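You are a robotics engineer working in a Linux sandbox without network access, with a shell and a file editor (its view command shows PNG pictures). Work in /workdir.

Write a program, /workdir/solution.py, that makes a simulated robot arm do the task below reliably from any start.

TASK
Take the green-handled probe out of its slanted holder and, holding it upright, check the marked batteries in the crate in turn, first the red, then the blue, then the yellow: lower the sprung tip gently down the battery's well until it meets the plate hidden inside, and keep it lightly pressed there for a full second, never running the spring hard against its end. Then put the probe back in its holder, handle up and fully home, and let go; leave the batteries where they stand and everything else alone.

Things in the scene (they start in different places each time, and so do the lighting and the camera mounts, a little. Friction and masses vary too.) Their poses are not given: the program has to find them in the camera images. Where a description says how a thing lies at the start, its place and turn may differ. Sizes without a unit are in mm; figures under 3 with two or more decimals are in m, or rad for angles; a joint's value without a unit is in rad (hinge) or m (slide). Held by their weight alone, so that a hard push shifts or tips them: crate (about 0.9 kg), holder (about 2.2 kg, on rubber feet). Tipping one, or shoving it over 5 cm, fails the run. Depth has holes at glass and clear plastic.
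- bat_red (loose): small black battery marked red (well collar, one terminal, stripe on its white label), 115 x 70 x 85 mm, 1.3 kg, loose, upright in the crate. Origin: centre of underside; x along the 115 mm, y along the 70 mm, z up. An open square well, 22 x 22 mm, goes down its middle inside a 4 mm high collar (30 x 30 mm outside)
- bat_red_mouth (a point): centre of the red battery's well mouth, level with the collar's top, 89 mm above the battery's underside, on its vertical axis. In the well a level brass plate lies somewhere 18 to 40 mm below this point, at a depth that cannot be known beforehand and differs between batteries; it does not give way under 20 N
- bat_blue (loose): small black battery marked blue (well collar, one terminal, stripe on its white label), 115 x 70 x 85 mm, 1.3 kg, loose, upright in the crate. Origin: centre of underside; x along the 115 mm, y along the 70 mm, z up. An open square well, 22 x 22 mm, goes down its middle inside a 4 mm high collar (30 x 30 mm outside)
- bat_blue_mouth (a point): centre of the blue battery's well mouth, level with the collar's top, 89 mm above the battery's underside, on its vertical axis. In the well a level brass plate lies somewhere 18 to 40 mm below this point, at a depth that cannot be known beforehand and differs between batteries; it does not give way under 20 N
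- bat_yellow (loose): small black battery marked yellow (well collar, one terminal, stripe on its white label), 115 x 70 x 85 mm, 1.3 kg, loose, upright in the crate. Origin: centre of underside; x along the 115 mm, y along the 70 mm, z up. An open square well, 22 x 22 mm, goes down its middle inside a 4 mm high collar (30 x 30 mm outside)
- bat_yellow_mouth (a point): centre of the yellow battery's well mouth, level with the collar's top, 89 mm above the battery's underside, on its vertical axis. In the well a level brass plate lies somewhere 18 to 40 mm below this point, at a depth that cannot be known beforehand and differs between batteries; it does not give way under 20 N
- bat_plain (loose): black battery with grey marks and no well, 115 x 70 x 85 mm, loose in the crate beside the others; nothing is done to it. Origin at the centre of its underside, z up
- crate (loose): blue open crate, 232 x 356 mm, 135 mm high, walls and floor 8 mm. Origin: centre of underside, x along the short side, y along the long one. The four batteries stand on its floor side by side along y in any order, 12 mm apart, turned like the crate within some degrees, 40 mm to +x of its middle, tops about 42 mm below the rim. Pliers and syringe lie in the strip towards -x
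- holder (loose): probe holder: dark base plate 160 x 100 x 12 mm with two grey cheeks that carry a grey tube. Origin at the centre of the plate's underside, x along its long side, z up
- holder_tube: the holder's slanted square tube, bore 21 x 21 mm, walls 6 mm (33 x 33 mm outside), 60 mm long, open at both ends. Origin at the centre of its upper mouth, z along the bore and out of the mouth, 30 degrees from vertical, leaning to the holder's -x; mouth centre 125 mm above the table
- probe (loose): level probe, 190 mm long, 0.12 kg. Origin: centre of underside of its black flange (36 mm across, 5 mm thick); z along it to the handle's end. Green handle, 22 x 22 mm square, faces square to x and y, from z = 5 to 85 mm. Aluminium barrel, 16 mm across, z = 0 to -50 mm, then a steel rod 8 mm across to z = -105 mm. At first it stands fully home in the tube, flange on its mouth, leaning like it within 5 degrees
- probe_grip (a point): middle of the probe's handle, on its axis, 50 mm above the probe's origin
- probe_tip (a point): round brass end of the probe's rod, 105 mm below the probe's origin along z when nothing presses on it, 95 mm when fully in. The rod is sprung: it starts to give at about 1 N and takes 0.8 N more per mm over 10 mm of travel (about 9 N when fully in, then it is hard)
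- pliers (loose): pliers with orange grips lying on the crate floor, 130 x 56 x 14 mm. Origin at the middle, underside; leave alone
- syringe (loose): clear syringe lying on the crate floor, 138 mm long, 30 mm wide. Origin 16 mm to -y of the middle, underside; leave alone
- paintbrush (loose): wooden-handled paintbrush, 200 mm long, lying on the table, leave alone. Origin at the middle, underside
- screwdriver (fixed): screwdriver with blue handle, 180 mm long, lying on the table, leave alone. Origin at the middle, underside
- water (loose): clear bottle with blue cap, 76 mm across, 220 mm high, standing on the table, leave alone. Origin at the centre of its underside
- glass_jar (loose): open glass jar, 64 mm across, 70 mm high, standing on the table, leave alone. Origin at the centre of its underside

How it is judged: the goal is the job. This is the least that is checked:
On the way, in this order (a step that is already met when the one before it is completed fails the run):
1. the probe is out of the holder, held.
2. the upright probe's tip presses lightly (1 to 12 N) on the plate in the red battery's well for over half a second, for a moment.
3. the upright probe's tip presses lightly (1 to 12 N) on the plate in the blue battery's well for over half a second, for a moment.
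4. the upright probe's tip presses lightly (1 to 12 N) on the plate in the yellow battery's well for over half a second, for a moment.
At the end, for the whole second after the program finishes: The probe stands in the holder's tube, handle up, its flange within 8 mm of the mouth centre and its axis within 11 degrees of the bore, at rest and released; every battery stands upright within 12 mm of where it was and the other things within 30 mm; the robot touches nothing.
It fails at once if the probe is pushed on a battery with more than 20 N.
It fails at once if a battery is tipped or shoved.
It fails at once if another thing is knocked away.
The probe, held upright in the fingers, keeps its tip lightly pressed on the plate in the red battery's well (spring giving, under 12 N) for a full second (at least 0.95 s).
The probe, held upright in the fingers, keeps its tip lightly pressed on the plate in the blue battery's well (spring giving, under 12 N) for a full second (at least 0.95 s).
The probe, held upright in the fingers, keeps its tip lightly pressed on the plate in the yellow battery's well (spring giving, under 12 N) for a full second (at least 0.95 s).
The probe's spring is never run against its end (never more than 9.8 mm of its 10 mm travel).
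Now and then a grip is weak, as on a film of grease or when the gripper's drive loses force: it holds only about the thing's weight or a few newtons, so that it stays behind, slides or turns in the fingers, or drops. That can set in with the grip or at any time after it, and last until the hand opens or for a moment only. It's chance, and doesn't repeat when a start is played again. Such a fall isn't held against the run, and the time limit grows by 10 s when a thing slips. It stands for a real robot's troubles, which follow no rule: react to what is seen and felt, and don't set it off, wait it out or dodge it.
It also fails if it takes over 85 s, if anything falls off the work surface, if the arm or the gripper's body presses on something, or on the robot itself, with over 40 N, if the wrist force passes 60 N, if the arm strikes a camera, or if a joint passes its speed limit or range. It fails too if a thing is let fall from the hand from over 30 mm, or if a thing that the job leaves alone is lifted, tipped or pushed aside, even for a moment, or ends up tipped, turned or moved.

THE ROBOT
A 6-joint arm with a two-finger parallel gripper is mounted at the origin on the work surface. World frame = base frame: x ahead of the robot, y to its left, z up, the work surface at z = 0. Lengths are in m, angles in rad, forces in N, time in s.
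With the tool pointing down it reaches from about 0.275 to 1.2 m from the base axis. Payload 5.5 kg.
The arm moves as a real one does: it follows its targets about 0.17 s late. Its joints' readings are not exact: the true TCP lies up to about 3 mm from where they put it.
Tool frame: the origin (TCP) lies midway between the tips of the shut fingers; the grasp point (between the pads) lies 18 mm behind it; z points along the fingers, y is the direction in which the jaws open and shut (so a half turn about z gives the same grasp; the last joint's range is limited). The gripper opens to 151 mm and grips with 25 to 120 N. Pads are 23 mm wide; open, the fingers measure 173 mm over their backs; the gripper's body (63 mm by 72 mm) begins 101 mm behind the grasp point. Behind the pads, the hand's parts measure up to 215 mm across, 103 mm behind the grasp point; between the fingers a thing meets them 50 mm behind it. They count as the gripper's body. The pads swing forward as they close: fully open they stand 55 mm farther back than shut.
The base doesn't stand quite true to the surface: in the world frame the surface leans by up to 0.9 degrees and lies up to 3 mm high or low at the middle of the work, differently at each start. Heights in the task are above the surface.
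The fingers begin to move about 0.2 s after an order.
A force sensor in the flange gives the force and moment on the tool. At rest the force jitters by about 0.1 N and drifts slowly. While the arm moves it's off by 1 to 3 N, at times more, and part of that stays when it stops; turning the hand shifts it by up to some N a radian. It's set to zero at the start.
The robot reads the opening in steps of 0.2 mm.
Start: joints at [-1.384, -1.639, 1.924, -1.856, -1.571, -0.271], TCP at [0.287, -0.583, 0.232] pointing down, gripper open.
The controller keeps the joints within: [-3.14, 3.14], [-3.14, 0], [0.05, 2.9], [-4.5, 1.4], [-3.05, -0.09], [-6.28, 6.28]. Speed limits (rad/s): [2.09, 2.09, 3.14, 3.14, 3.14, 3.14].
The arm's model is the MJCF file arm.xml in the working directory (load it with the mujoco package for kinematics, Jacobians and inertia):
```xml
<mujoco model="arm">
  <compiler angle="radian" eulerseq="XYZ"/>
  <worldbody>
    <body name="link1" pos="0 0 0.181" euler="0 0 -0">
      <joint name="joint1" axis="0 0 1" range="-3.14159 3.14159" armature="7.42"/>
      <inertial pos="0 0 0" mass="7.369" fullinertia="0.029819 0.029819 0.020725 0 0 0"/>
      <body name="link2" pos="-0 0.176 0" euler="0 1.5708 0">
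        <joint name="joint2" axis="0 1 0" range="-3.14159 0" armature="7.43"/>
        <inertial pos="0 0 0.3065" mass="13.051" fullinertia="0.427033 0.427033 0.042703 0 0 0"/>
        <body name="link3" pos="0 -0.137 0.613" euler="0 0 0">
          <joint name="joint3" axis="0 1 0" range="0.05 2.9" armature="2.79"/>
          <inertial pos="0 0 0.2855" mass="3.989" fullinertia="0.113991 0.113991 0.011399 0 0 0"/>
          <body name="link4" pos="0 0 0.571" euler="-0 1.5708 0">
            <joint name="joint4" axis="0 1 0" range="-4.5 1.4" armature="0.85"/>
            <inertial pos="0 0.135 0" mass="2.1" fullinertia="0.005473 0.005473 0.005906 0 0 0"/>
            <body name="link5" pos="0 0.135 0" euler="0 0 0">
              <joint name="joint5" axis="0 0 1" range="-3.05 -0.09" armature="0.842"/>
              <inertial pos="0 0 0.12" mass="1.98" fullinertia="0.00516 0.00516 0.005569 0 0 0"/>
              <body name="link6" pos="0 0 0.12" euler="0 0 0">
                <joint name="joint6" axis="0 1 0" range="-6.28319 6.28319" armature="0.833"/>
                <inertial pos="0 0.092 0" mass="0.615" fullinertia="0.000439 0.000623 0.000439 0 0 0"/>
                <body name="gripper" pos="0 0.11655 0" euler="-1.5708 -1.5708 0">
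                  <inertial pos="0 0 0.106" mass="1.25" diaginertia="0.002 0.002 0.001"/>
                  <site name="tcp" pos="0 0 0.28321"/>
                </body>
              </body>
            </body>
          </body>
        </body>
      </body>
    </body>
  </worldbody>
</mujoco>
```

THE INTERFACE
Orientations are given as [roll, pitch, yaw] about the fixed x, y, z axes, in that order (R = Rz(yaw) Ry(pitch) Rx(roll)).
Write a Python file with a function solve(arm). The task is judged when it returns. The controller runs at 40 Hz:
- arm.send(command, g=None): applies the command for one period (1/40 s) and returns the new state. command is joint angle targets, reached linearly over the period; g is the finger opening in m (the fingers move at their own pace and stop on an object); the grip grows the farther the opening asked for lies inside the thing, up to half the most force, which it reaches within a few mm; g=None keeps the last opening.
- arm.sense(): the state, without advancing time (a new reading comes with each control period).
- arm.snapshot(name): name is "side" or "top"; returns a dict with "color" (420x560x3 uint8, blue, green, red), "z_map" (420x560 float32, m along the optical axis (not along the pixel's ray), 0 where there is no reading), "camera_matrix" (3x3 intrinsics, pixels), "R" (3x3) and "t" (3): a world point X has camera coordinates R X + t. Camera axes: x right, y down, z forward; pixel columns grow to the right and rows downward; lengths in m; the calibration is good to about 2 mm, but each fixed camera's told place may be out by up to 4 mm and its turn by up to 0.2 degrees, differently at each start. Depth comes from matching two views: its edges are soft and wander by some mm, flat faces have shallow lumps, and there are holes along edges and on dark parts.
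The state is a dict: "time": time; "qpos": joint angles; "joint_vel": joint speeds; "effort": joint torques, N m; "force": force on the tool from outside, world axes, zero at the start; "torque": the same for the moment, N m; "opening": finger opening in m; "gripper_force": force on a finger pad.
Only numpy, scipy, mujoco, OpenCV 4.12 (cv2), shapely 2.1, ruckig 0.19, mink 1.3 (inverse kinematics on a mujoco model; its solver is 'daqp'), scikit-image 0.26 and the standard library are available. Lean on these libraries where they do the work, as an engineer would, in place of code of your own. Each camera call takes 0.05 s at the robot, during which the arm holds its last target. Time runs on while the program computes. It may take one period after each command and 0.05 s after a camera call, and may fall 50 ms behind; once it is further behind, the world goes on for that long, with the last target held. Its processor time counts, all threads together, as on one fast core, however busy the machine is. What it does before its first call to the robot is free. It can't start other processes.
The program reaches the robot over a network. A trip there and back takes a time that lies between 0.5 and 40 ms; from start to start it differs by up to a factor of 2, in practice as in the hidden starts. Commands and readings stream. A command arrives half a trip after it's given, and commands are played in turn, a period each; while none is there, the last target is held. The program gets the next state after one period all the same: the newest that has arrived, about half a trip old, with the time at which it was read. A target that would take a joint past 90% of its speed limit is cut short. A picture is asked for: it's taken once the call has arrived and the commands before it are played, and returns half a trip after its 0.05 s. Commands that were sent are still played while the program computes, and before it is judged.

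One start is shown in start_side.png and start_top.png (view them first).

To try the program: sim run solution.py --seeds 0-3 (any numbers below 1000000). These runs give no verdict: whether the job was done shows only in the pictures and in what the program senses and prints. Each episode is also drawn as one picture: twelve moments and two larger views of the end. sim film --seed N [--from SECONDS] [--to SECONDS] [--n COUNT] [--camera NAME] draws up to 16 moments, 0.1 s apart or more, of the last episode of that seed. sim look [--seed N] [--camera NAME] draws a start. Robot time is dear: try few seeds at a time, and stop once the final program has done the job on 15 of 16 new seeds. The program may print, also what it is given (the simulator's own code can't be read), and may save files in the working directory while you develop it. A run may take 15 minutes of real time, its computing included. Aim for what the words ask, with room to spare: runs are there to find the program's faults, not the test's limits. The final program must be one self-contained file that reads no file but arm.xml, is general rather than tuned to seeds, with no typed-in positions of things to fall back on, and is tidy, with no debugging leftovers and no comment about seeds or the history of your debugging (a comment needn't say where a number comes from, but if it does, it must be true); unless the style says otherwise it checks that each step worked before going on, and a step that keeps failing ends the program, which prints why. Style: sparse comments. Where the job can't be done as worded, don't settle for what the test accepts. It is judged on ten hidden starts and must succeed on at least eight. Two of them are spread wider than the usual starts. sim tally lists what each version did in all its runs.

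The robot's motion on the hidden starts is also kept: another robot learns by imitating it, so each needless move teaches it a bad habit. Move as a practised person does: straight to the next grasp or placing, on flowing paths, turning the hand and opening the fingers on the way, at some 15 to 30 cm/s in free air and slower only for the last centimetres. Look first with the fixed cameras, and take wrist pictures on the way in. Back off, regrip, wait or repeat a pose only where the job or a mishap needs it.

View /workdir/start_side.png

View /workdir/start_top.png

```bash
cd /workdir; ls -la; cat arm.xml | head -5; sim --help; sim run --help; sim look --help; sim film --help; nproc; python -V
```

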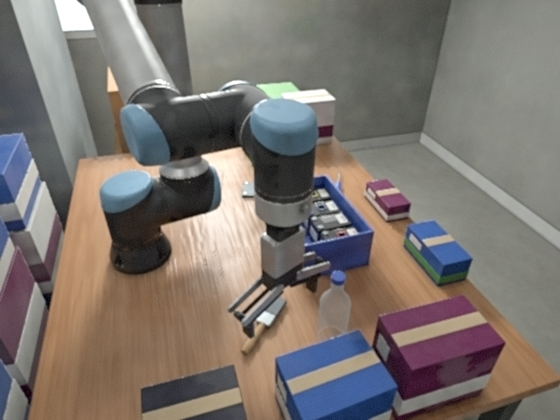

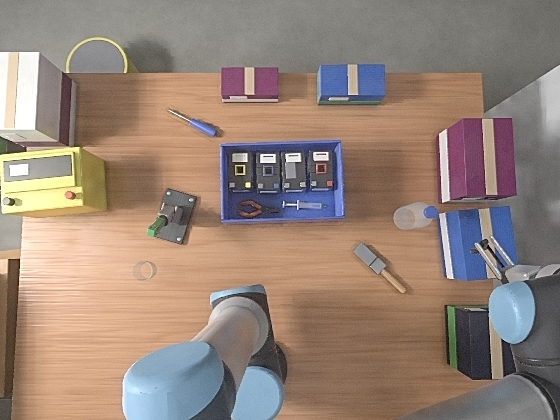

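```text
total 676
drwxr-xr-x  3 agent agent   4096 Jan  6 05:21 .
drwxr-xr-x 23 root  root    4096 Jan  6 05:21 ..
-rw-r--r--  1 agent agent   1917 Jan  1  1970 arm.xml
drwxr-xr-x  2 agent agent   4096 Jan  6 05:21 pics
-rw-r--r--  1 agent agent 317820 Jan  1  1970 start_side.png
-rw-r--r--  1 agent agent 356264 Jan  1  1970 start_top.png
<mujoco model="arm">
  <compiler angle="radian" eulerseq="XYZ"/>
  <worldbody>
    <body name="link1" pos="0 0 0.181" euler="0 0 -0">
      <joint name="joint1" axis="0 0 1" range="-3.14159 3.14159" armature="7.42"/>
usage: sim [-h] {run,look,film,tally} ...

positional arguments:
  {run,look,film,tally}

options:
  -h, --help            show this help message and exit
usage: sim run [-h] [--seeds SEEDS] [--film] program

positional arguments:
  program

options:
  -h, --help     show this help message and exit
  --seeds SEEDS
  --film
usage: sim look [-h] [--seed SEED] [--camera CAMERA]

options:
  -h, --help       show this help message and exit
  --seed SEED
  --camera CAMERA
usage: sim film [-h] [--seed SEED] [--from START] [--to STOP] [--n N]
                [--camera CAMERA]

options:
  -h, --help       show this help message and exit
  --seed SEED
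  --from START
  --to STOP
  --n N
  --camera CAMERA
4
Python 3.13.15
```

```bash
cd /workdir; mkdir -p data; cat > cap.py <<'E'
import numpy as np, pickle, os, time
def solve(arm):
    s=arm.sense()
    d={'s':s,'top':[arm.snapshot('top') for _ in range(3)],'side':[arm.snapshot('side') for _ in range(2)]}
    n=len([f for f in os.listdir('data') if f.startswith('cap')])
    fn='data/cap_%d.pkl'%int(abs(d['top'][0]['t'][0])*1e7)
    pickle.dump(d,open(fn,'wb'))
    print(fn,s,arm.sense()['time'])
    for c in('top','side'):
        a=d[c][0]; print(c,a['camera_matrix'],a['R'],-a['R'].T@a['t'])
E
sim run cap.py --seeds 0-7; ls data pics
```

```text
seed 0: ran (1.72 s)
  peaks (forces smoothed over 0.04 s; joint_speed as a share of its limit): {'wrist_N': 0.04, 'joint_speed': 0.0}
  printed:
    data/cap_455327.pkl {'time': 0.0, 'qpos': array([-1.38402912, -1.63871599,  1.9242554 , -1.85628891, -1.57079925,
           -0.27107557]), 'joint_vel': array([ 0.00186295, -0.0006194 , -0.00279982, -0.00204533, -0.00169116,
           -0.0005689 ]), 'effort': array([-3.17554366e-01, -3.97947902e+01, -4.73241354e+01, -4.57734334e+00,
            2.50994206e-03,  2.53748388e-03]), 'force': array([0., 0., 0.]), 'torque': array([-8.52100237e-05, -1.19893226e-03,  7.25246590e-04]), 'gripper_force': 0.0, 'opening': 0.150776} 0.4
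    top [[407.32206315   0.         271.66835664]
     [  0.         407.32206315 209.45215259]
     [  0.           0.           1.        ]] [[-0.00592361 -0.99996332 -0.00618689]
     [-0.99501791  0.00650983 -0.09948359]
     [ 0.09952022  0.00556676 -0.99501997]] [ 0.35184295 -0.05551023  1.27548476]
    side [[412.94014168   0.         286.2465782 ]
     [  0.         412.94014168 209.20738701]
     [  0.           0.           1.        ]] [[ 0.95687191 -0.29045248  0.00578775]
     [-0.15806719 -0.53724826 -0.82847998]
     [ 0.24374353  0.79183437 -0.55998878]] [ 0.14436078 -1.10737645  0.87123657]
seed 1: ran (1.73 s)
  peaks (forces smoothed over 0.04 s; joint_speed as a share of its limit): {'wrist_N': 0.03, 'joint_speed': 0.0}
  printed:
    data/cap_261147.pkl {'time': 0.0, 'qpos': array([-1.38399394, -1.63868374,  1.92420638, -1.856324  , -1.57078935,
           -0.27098246]), 'joint_vel': array([-0.00043814,  0.00061519, -0.00230878, -0.00060824,  0.00417507,
            0.0024713 ]), 'effort': array([ 4.67966962e-01, -4.03620667e+01, -4.72126859e+01, -4.55549609e+00,
            5.22979567e-02,  5.80038428e-03]), 'force': array([0., 0., 0.]), 'torque': array([0.01389631, 0.00926367, 0.00523628]), 'gripper_force': 0.0, 'opening': 0.150776} 0.4167
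    top [[407.32206315   0.         271.66835664]
     [  0.         407.32206315 209.45215259]
     [  0.           0.           1.        ]] [[-2.01678140e-02 -9.99796444e-01 -5.74224472e-04]
     [-9.95125653e-01  2.01290415e-02 -9.65388822e-02]
     [ 9.65307897e-02 -1.37555272e-03 -9.95329048e-01]] [ 0.35258649 -0.03397727  1.29685152]
    side [[412.94014168   0.         286.2465782 ]
     [  0.         412.94014168 209.20738701]
     [  0.           0.           1.        ]] [[ 0.95036096 -0.30928739 -0.03399046]
     [-0.20563226 -0.54232997 -0.81461253]
     [ 0.23351534  0.78116549 -0.57900869]] [ 0.15475214 -1.08479412  0.89616134]
seed 2: ran (1.68 s)
  peaks (forces smoothed over 0.04 s; joint_speed as a share of its limit): {'wrist_N': 0.03, 'joint_speed': 0.0}
  printed:
    data/cap_565235.pkl {'time': 0.0, 'qpos': array([-1.38394656, -1.63868253,  1.92422902, -1.85629233, -1.57082753,
           -0.27095412]), 'joint_vel': array([-0.0008803 , -0.00160918,  0.0021701 ,  0.00164617,  0.00164006,
           -0.00218807]), 'effort': array([-4.99387174e-01, -3.96844724e+01, -4.73463630e+01, -4.58180911e+00,
           -7.16721717e-03, -4.46220695e-03]), 'force': array([0., 0., 0.]), 'torque': array([-0.00021332,  0.00201883,  0.00152239]), 'gripper_force': 0.0, 'opening': 0.150776} 0.375
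    top [[407.32206315   0.         271.66835664]
     [  0.         407.32206315 209.45215259]
     [  0.           0.           1.        ]] [[ 0.01483063 -0.9997615   0.01603091]
     [-0.99421894 -0.01644976 -0.10610423]
     [ 0.10634263 -0.01436465 -0.99422578]] [ 0.34272993 -0.03064235  1.29784551]
    side [[412.94014168   0.         286.2465782 ]
     [  0.         412.94014168 209.20738701]
     [  0.           0.           1.        ]] [[ 0.95210989 -0.30560255  0.00968722]
     [-0.17033292 -0.55645352 -0.81323194]
     [ 0.25391624  0.77263612 -0.58185907]] [ 0.136977   -1.09226482  0.90057978]
seed 3: ran (1.72 s)
  peaks (forces smoothed over 0.04 s; joint_speed as a share of its limit): {'wrist_N': 0.05, 'joint_speed': 0.0}
  printed:
    data/cap_304970.pkl {'time': 0.0, 'qpos': array([-1.38398068, -1.63868889,  1.92419387, -1.85629636, -1.57074204,
           -0.27100103]), 'joint_vel': array([-0.00153651,  0.00150361,  0.00080691,  0.00167973, -0.0003184 ,
           -0.00153301]), 'effort': array([-6.63222864e-01, -4.03781016e+01, -4.72155658e+01, -4.54872615e+00,
           -3.80515805e-02, -9.97848787e-04]), 'force': array([0., 0., 0.]), 'torque': array([-0.01093979,  0.00171347,  0.00833968]), 'gripper_force': 0.0, 'opening': 0.150776} 0.4
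    top [[407.32206315   0.         271.66835664]
     [  0.         407.32206315 209.45215259]
     [  0.           0.           1.        ]] [[ 0.02346312 -0.99963734 -0.01321598]
     [-0.99570167 -0.02218189 -0.08992306]
     [ 0.08959729  0.01526905 -0.99586103]] [ 0.34009425 -0.03965881  1.29593799]
    side [[412.94014168   0.         286.2465782 ]
     [  0.         412.94014168 209.20738701]
     [  0.           0.           1.        ]] [[ 0.95309656 -0.30186945  0.02194963]
     [-0.15261881 -0.54195725 -0.82643199]
     [ 0.26137033  0.78431956 -0.56260855]] [ 0.11075548 -1.08188968  0.86516255]
seed 4: ran (1.75 s)
  peaks (forces smoothed over 0.04 s; joint_speed as a share of its limit): {'wrist_N': 0.04, 'joint_speed': 0.0}
  printed:
    data/cap_340679.pkl {'time': 0.0, 'qpos': array([-1.3839855 , -1.63868224,  1.92421916, -1.85626813, -1.57078194,
           -0.27100336]), 'joint_vel': array([-0.00039549,  0.00073614, -0.00063038, -0.00119076, -0.00221536,
            0.00067739]), 'effort': array([ 4.19205156e-01, -4.05786339e+01, -4.71813799e+01, -4.54630698e+00,
            3.02125876e-02, -3.43648176e-03]), 'force': array([0., 0., 0.]), 'torque': array([ 0.00194063, -0.00362963,  0.01698489]), 'gripper_force': 0.0, 'opening': 0.150776} 0.4333
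    top [[407.32206315   0.         271.66835664]
     [  0.         407.32206315 209.45215259]
     [  0.           0.           1.        ]] [[ 0.0132073  -0.99984713 -0.01145768]
     [-0.9945757  -0.01195361 -0.10332614]
     [ 0.10317338  0.01276019 -0.99458154]] [ 0.34860434 -0.04440977  1.30385439]
    side [[412.94014168   0.         286.2465782 ]
     [  0.         412.94014168 209.20738701]
     [  0.           0.           1.        ]] [[ 0.96640932 -0.25692346 -0.00658535]
     [-0.15465222 -0.56087244 -0.81332945]
     [ 0.20526987  0.7870276  -0.58176614]] [ 0.16740501 -1.10957253  0.91448781]
seed 5: ran (1.73 s)
  peaks (forces smoothed over 0.04 s; joint_speed as a share of its limit): {'wrist_N': 0.04, 'joint_speed': 0.0}
  printed:
    data/cap_393124.pkl {'time': 0.0, 'qpos': array([-1.38397792, -1.63871952,  1.92421   , -1.85634998, -1.57077526,
           -0.27104754]), 'joint_vel': array([ 0.00085813,  0.00335276, -0.00180747, -0.00229869,  0.00099104,
           -0.00025851]), 'effort': array([-5.04671642e-01, -3.94520975e+01, -4.73996291e+01, -4.58551209e+00,
           -7.03009096e-03,  2.84011359e-03]), 'force': array([0., 0., 0.]), 'torque': array([-0.0163461 , -0.0057491 , -0.00139455]), 'gripper_force': 0.0, 'opening': 0.150776} 0.4167
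    top [[407.32206315   0.         271.66835664]
     [  0.         407.32206315 209.45215259]
     [  0.           0.           1.        ]] [[-0.01482648 -0.99988155  0.00413164]
     [-0.99542762  0.01437024 -0.0944317 ]
     [ 0.09436114 -0.00551283 -0.99552277]] [ 0.34575216 -0.03912953  1.28612654]
    side [[412.94014168   0.         286.2465782 ]
     [  0.         412.94014168 209.20738701]
     [  0.           0.           1.        ]] [[ 0.94859208 -0.3154318  -0.02599697]
     [-0.19565804 -0.51986568 -0.8315393 ]
     [ 0.248779    0.79387811 -0.55485724]] [ 0.12801871 -1.1000961   0.88148864]
seed 6: ran (1.75 s)
  peaks (forces smoothed over 0.04 s; joint_speed as a share of its limit): {'wrist_N': 0.04, 'joint_speed': 0.0}
  printed:
    data/cap_557581.pkl {'time': 0.0, 'qpos': array([-1.38403203, -1.63872533,  1.92420875, -1.85631133, -1.57083914,
           -0.27096039]), 'joint_vel': array([-0.00187038,  0.00260838,  0.0003272 , -0.0016479 , -0.00165809,
            0.00108167]), 'effort': array([ 2.63632956e-01, -4.01214930e+01, -4.72656869e+01, -4.55757877e+00,
            4.44232924e-02,  2.94315752e-03]), 'force': array([0., 0., 0.]), 'torque': array([ 0.00202179, -0.01093907,  0.00754289]), 'gripper_force': 0.0, 'opening': 0.150776} 0.4333
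    top [[407.32206315   0.         271.66835664]
     [  0.         407.32206315 209.45215259]
     [  0.           0.           1.        ]] [[ 1.19349421e-02 -9.99928293e-01 -9.82880455e-04]
     [-9.97304396e-01 -1.18324434e-02 -7.24150155e-02]
     [ 7.23981929e-02  1.84450002e-03 -9.97374102e-01]] [ 0.38723243 -0.05240928  1.29108749]
    side [[412.94014168   0.         286.2465782 ]
     [  0.         412.94014168 209.20738701]
     [  0.           0.           1.        ]] [[ 0.96384238 -0.26609604  0.01416891]
     [-0.13885167 -0.54690399 -0.82560054]
     [ 0.22743807  0.79378141 -0.56407712]] [ 0.15463309 -1.10370535  0.89201879]
seed 7: ran (1.75 s)
  peaks (forces smoothed over 0.04 s; joint_speed as a share of its limit): {'wrist_N': 0.03, 'joint_speed': 0.0}
  printed:
    data/cap_361041.pkl {'time': 0.0, 'qpos': array([-1.38401923, -1.63868106,  1.9242011 , -1.85636344, -1.57078172,
           -0.2710361 ]), 'joint_vel': array([-1.47416417e-03,  8.91587151e-05,  6.07707451e-04,  3.40987901e-05,
            2.99184319e-03, -2.06416468e-03]), 'effort': array([-7.18918825e-01, -3.96049245e+01, -4.73645892e+01, -4.57023649e+00,
           -2.64450893e-02, -8.78062756e-03]), 'force': array([0., 0., 0.]), 'torque': array([ 0.01289087, -0.00449321, -0.01190219]), 'gripper_force': 0.0, 'opening': 0.150776} 0.4333
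    top [[407.32206315   0.         271.66835664]
     [  0.         407.32206315 209.45215259]
     [  0.           0.           1.        ]] [[ 0.02897894 -0.99926192 -0.02521577]
     [-0.9926921  -0.02581374 -0.11788151]
     [ 0.11714359  0.02844758 -0.99270747]] [ 0.32479012 -0.05899549  1.27935085]
    side [[412.94014168   0.         286.2465782 ]
     [  0.         412.94014168 209.20738701]
     [  0.           0.           1.        ]] [[ 0.95290636 -0.30252289 -0.0211984 ]
     [-0.18749301 -0.53275139 -0.82524077]
     [ 0.23836075  0.79035173 -0.56438312]] [ 0.11993399 -1.11627714  0.88256527]
8 run
data:
cap_261147.pkl
cap_304970.pkl
cap_340679.pkl
cap_361041.pkl
cap_393124.pkl
cap_455327.pkl
cap_557581.pkl
cap_565235.pkl

pics:
```

```bash
cd /workdir; i=0; for n in 455327 261147 565235 304970 340679 393124 557581 361041; do mv data/cap_$n.pkl data/s$i.pkl; i=$((i+1)); done; ls run 2>/dev/null; ls
cat > v.py <<'E'
import pickle,cv2,numpy as np
D=[pickle.load(open(f'data/s{i}.pkl','rb')) for i in range(8)]
for c in('top','side'):
    im=[d[c][0]['color'] for d in D]
    cv2.imwrite(f'{c}.png',np.vstack([np.hstack(im[:3]),np.hstack(im[3:6]),np.hstack(im[6:]+[im[0]*0])]))
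E
python v.py
```

View /workdir/top.png

View /workdir/side.png

```text
arm.xml
cap.py
data
pics
start_side.png
start_top.png
```

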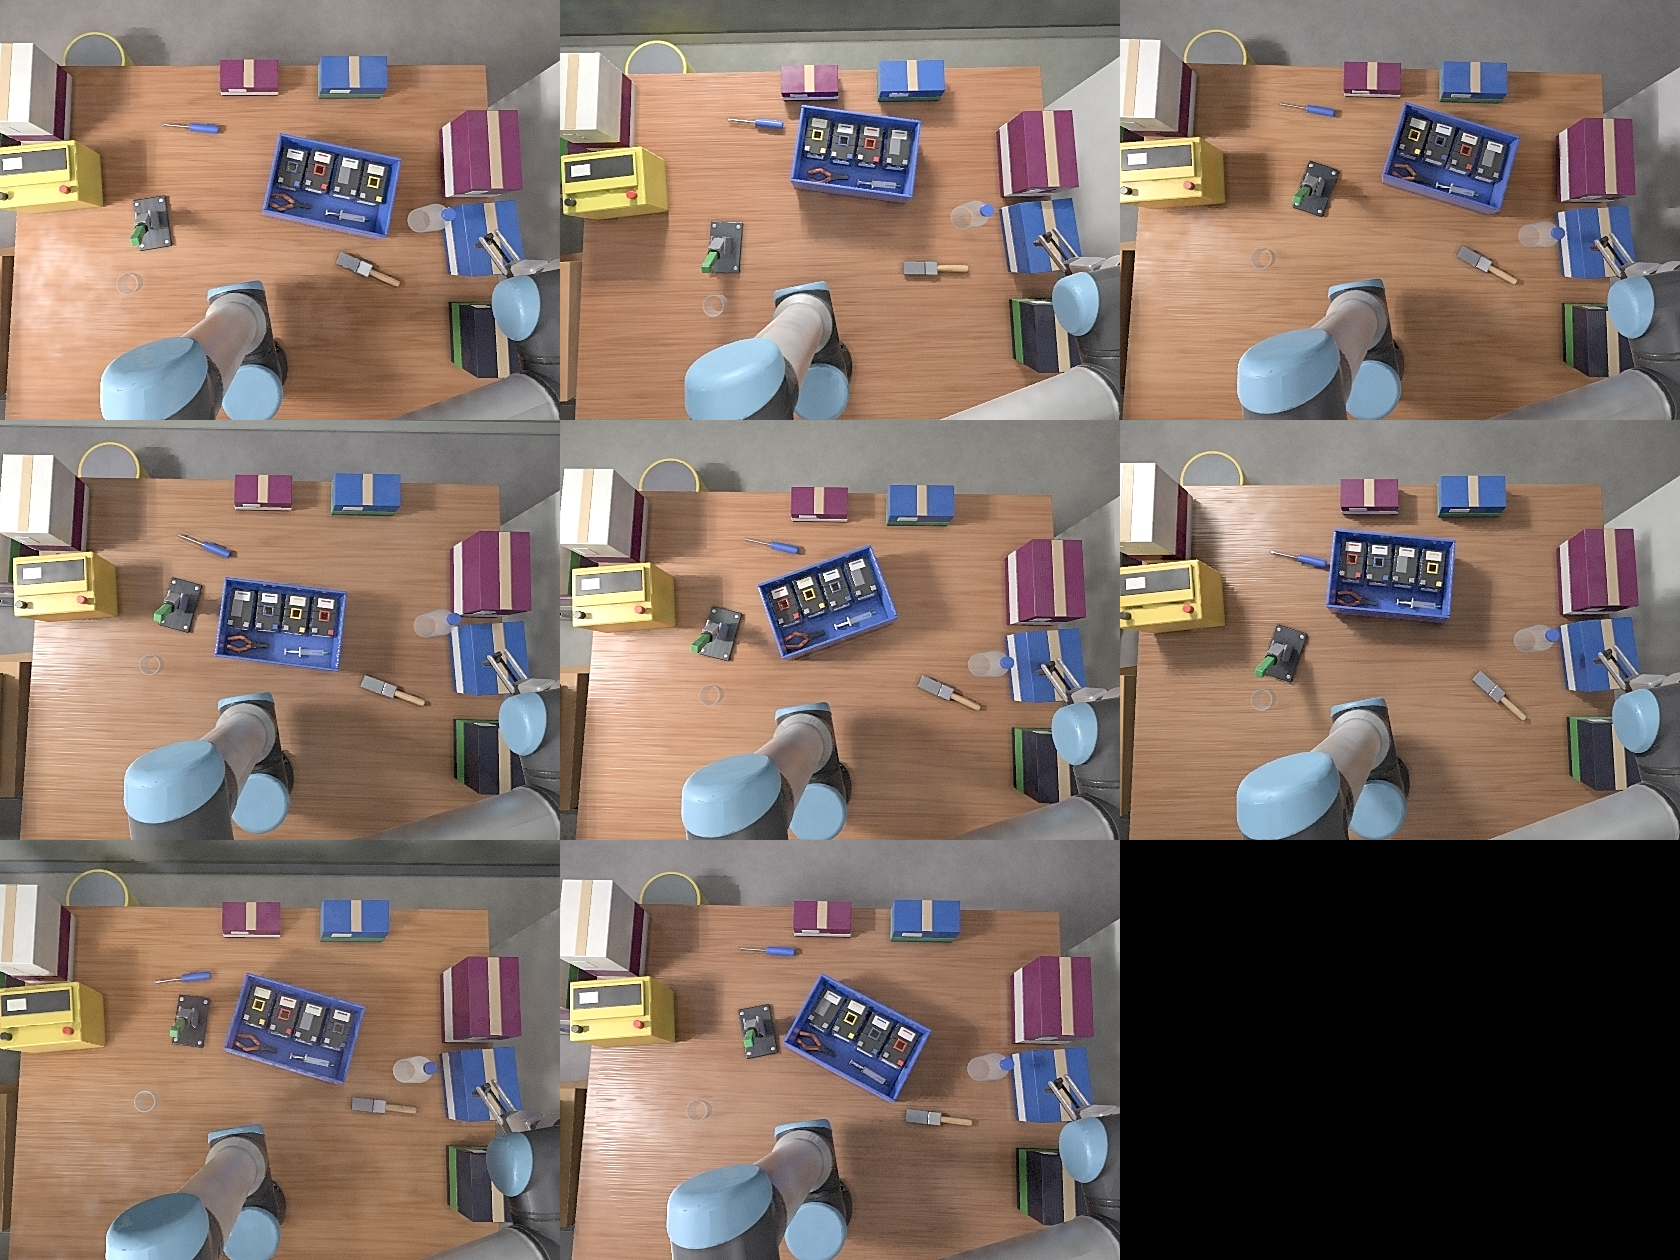

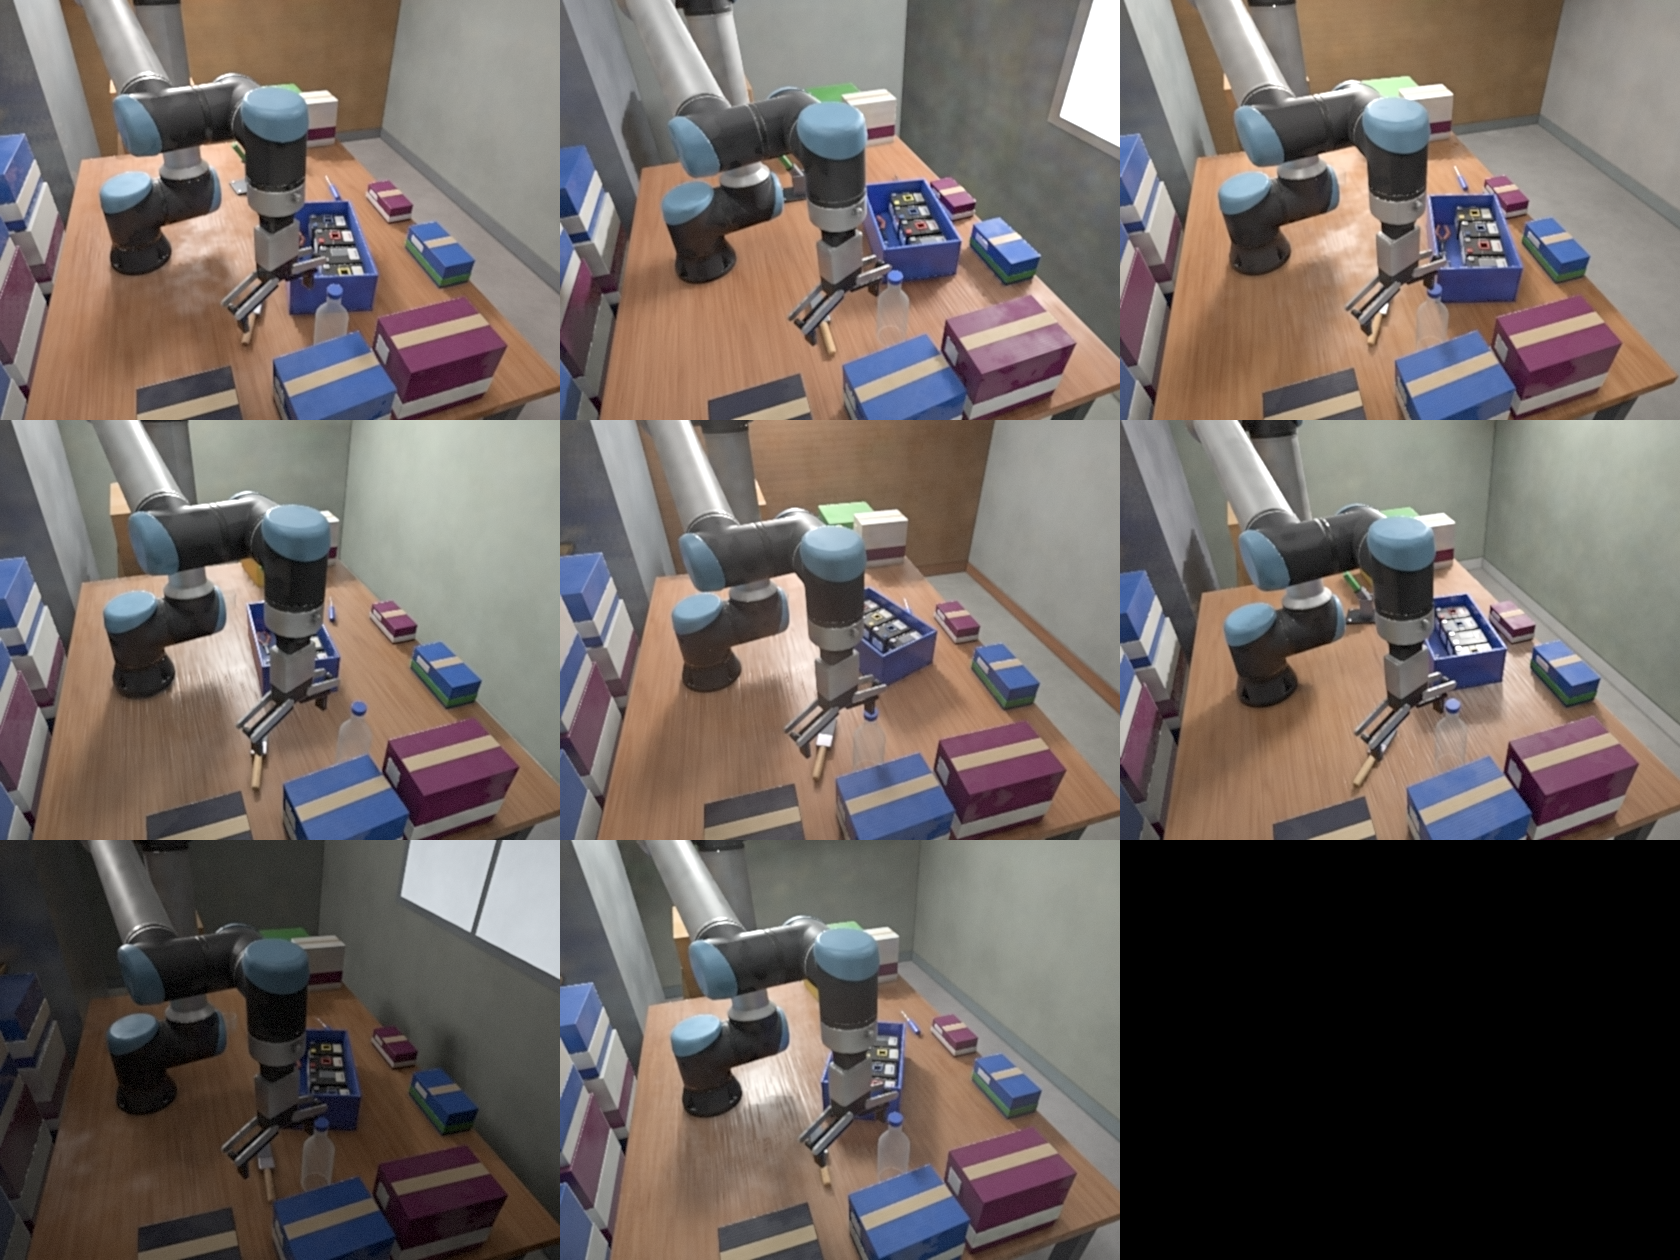

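```bash
cd /workdir; cat > v.py <<'E'
import pickle,cv2,numpy as np
D=[pickle.load(open(f'data/s{i}.pkl','rb')) for i in range(8)]
def cloud(a):
    K=a['camera_matrix'];z=a['z_map'];v,u=np.mgrid[:420,:560]
    P=np.stack([(u-K[0,2])/K[0,0]*z,(v-K[1,2])/K[1,1]*z,z],-1)
    return (P-a['t'])@a['R']
H=[(152,224),(162,248),(195,188),(178,185),(158,213),(162,233),(190,182),(198,192)]
C=[(332,185),(297,152),(330,158),(282,203),(268,182),(272,155),(294,188),(298,198)]
def crop(a,c,r,s):
    P=cloud(a);h=cv2.applyColorMap(np.clip(P[...,2]/.22*255+10,0,255).astype(np.uint8),cv2.COLORMAP_TURBO);h[a['z_map']==0]=0
    f=lambda im:cv2.resize(im[c[1]-r:c[1]+r,c[0]-r:c[0]+r],None,fx=s,fy=s,interpolation=cv2.INTER_NEAREST)
    return np.vstack([f(a['color']),f(h)])
t=[crop(D[i]['top'][0],H[i],35,6) for i in range(8)]
cv2.imwrite('a.png',np.vstack([np.hstack(t[:4]),np.hstack(t[4:])]))
t=[crop(D[i]['top'][0],C[i],70,4) for i in (0,4,6)]
cv2.imwrite('b.png',np.hstack(t))
a,b=D[0]['top'][:2]
print(np.std(a['color'].astype(float)-b['color']), np.median(abs(a['z_map']-b['z_map'])))
E
python v.py
```

View /workdir/a.png

View /workdir/b.png

```text
3.7962061241893714 0.0029904842
```

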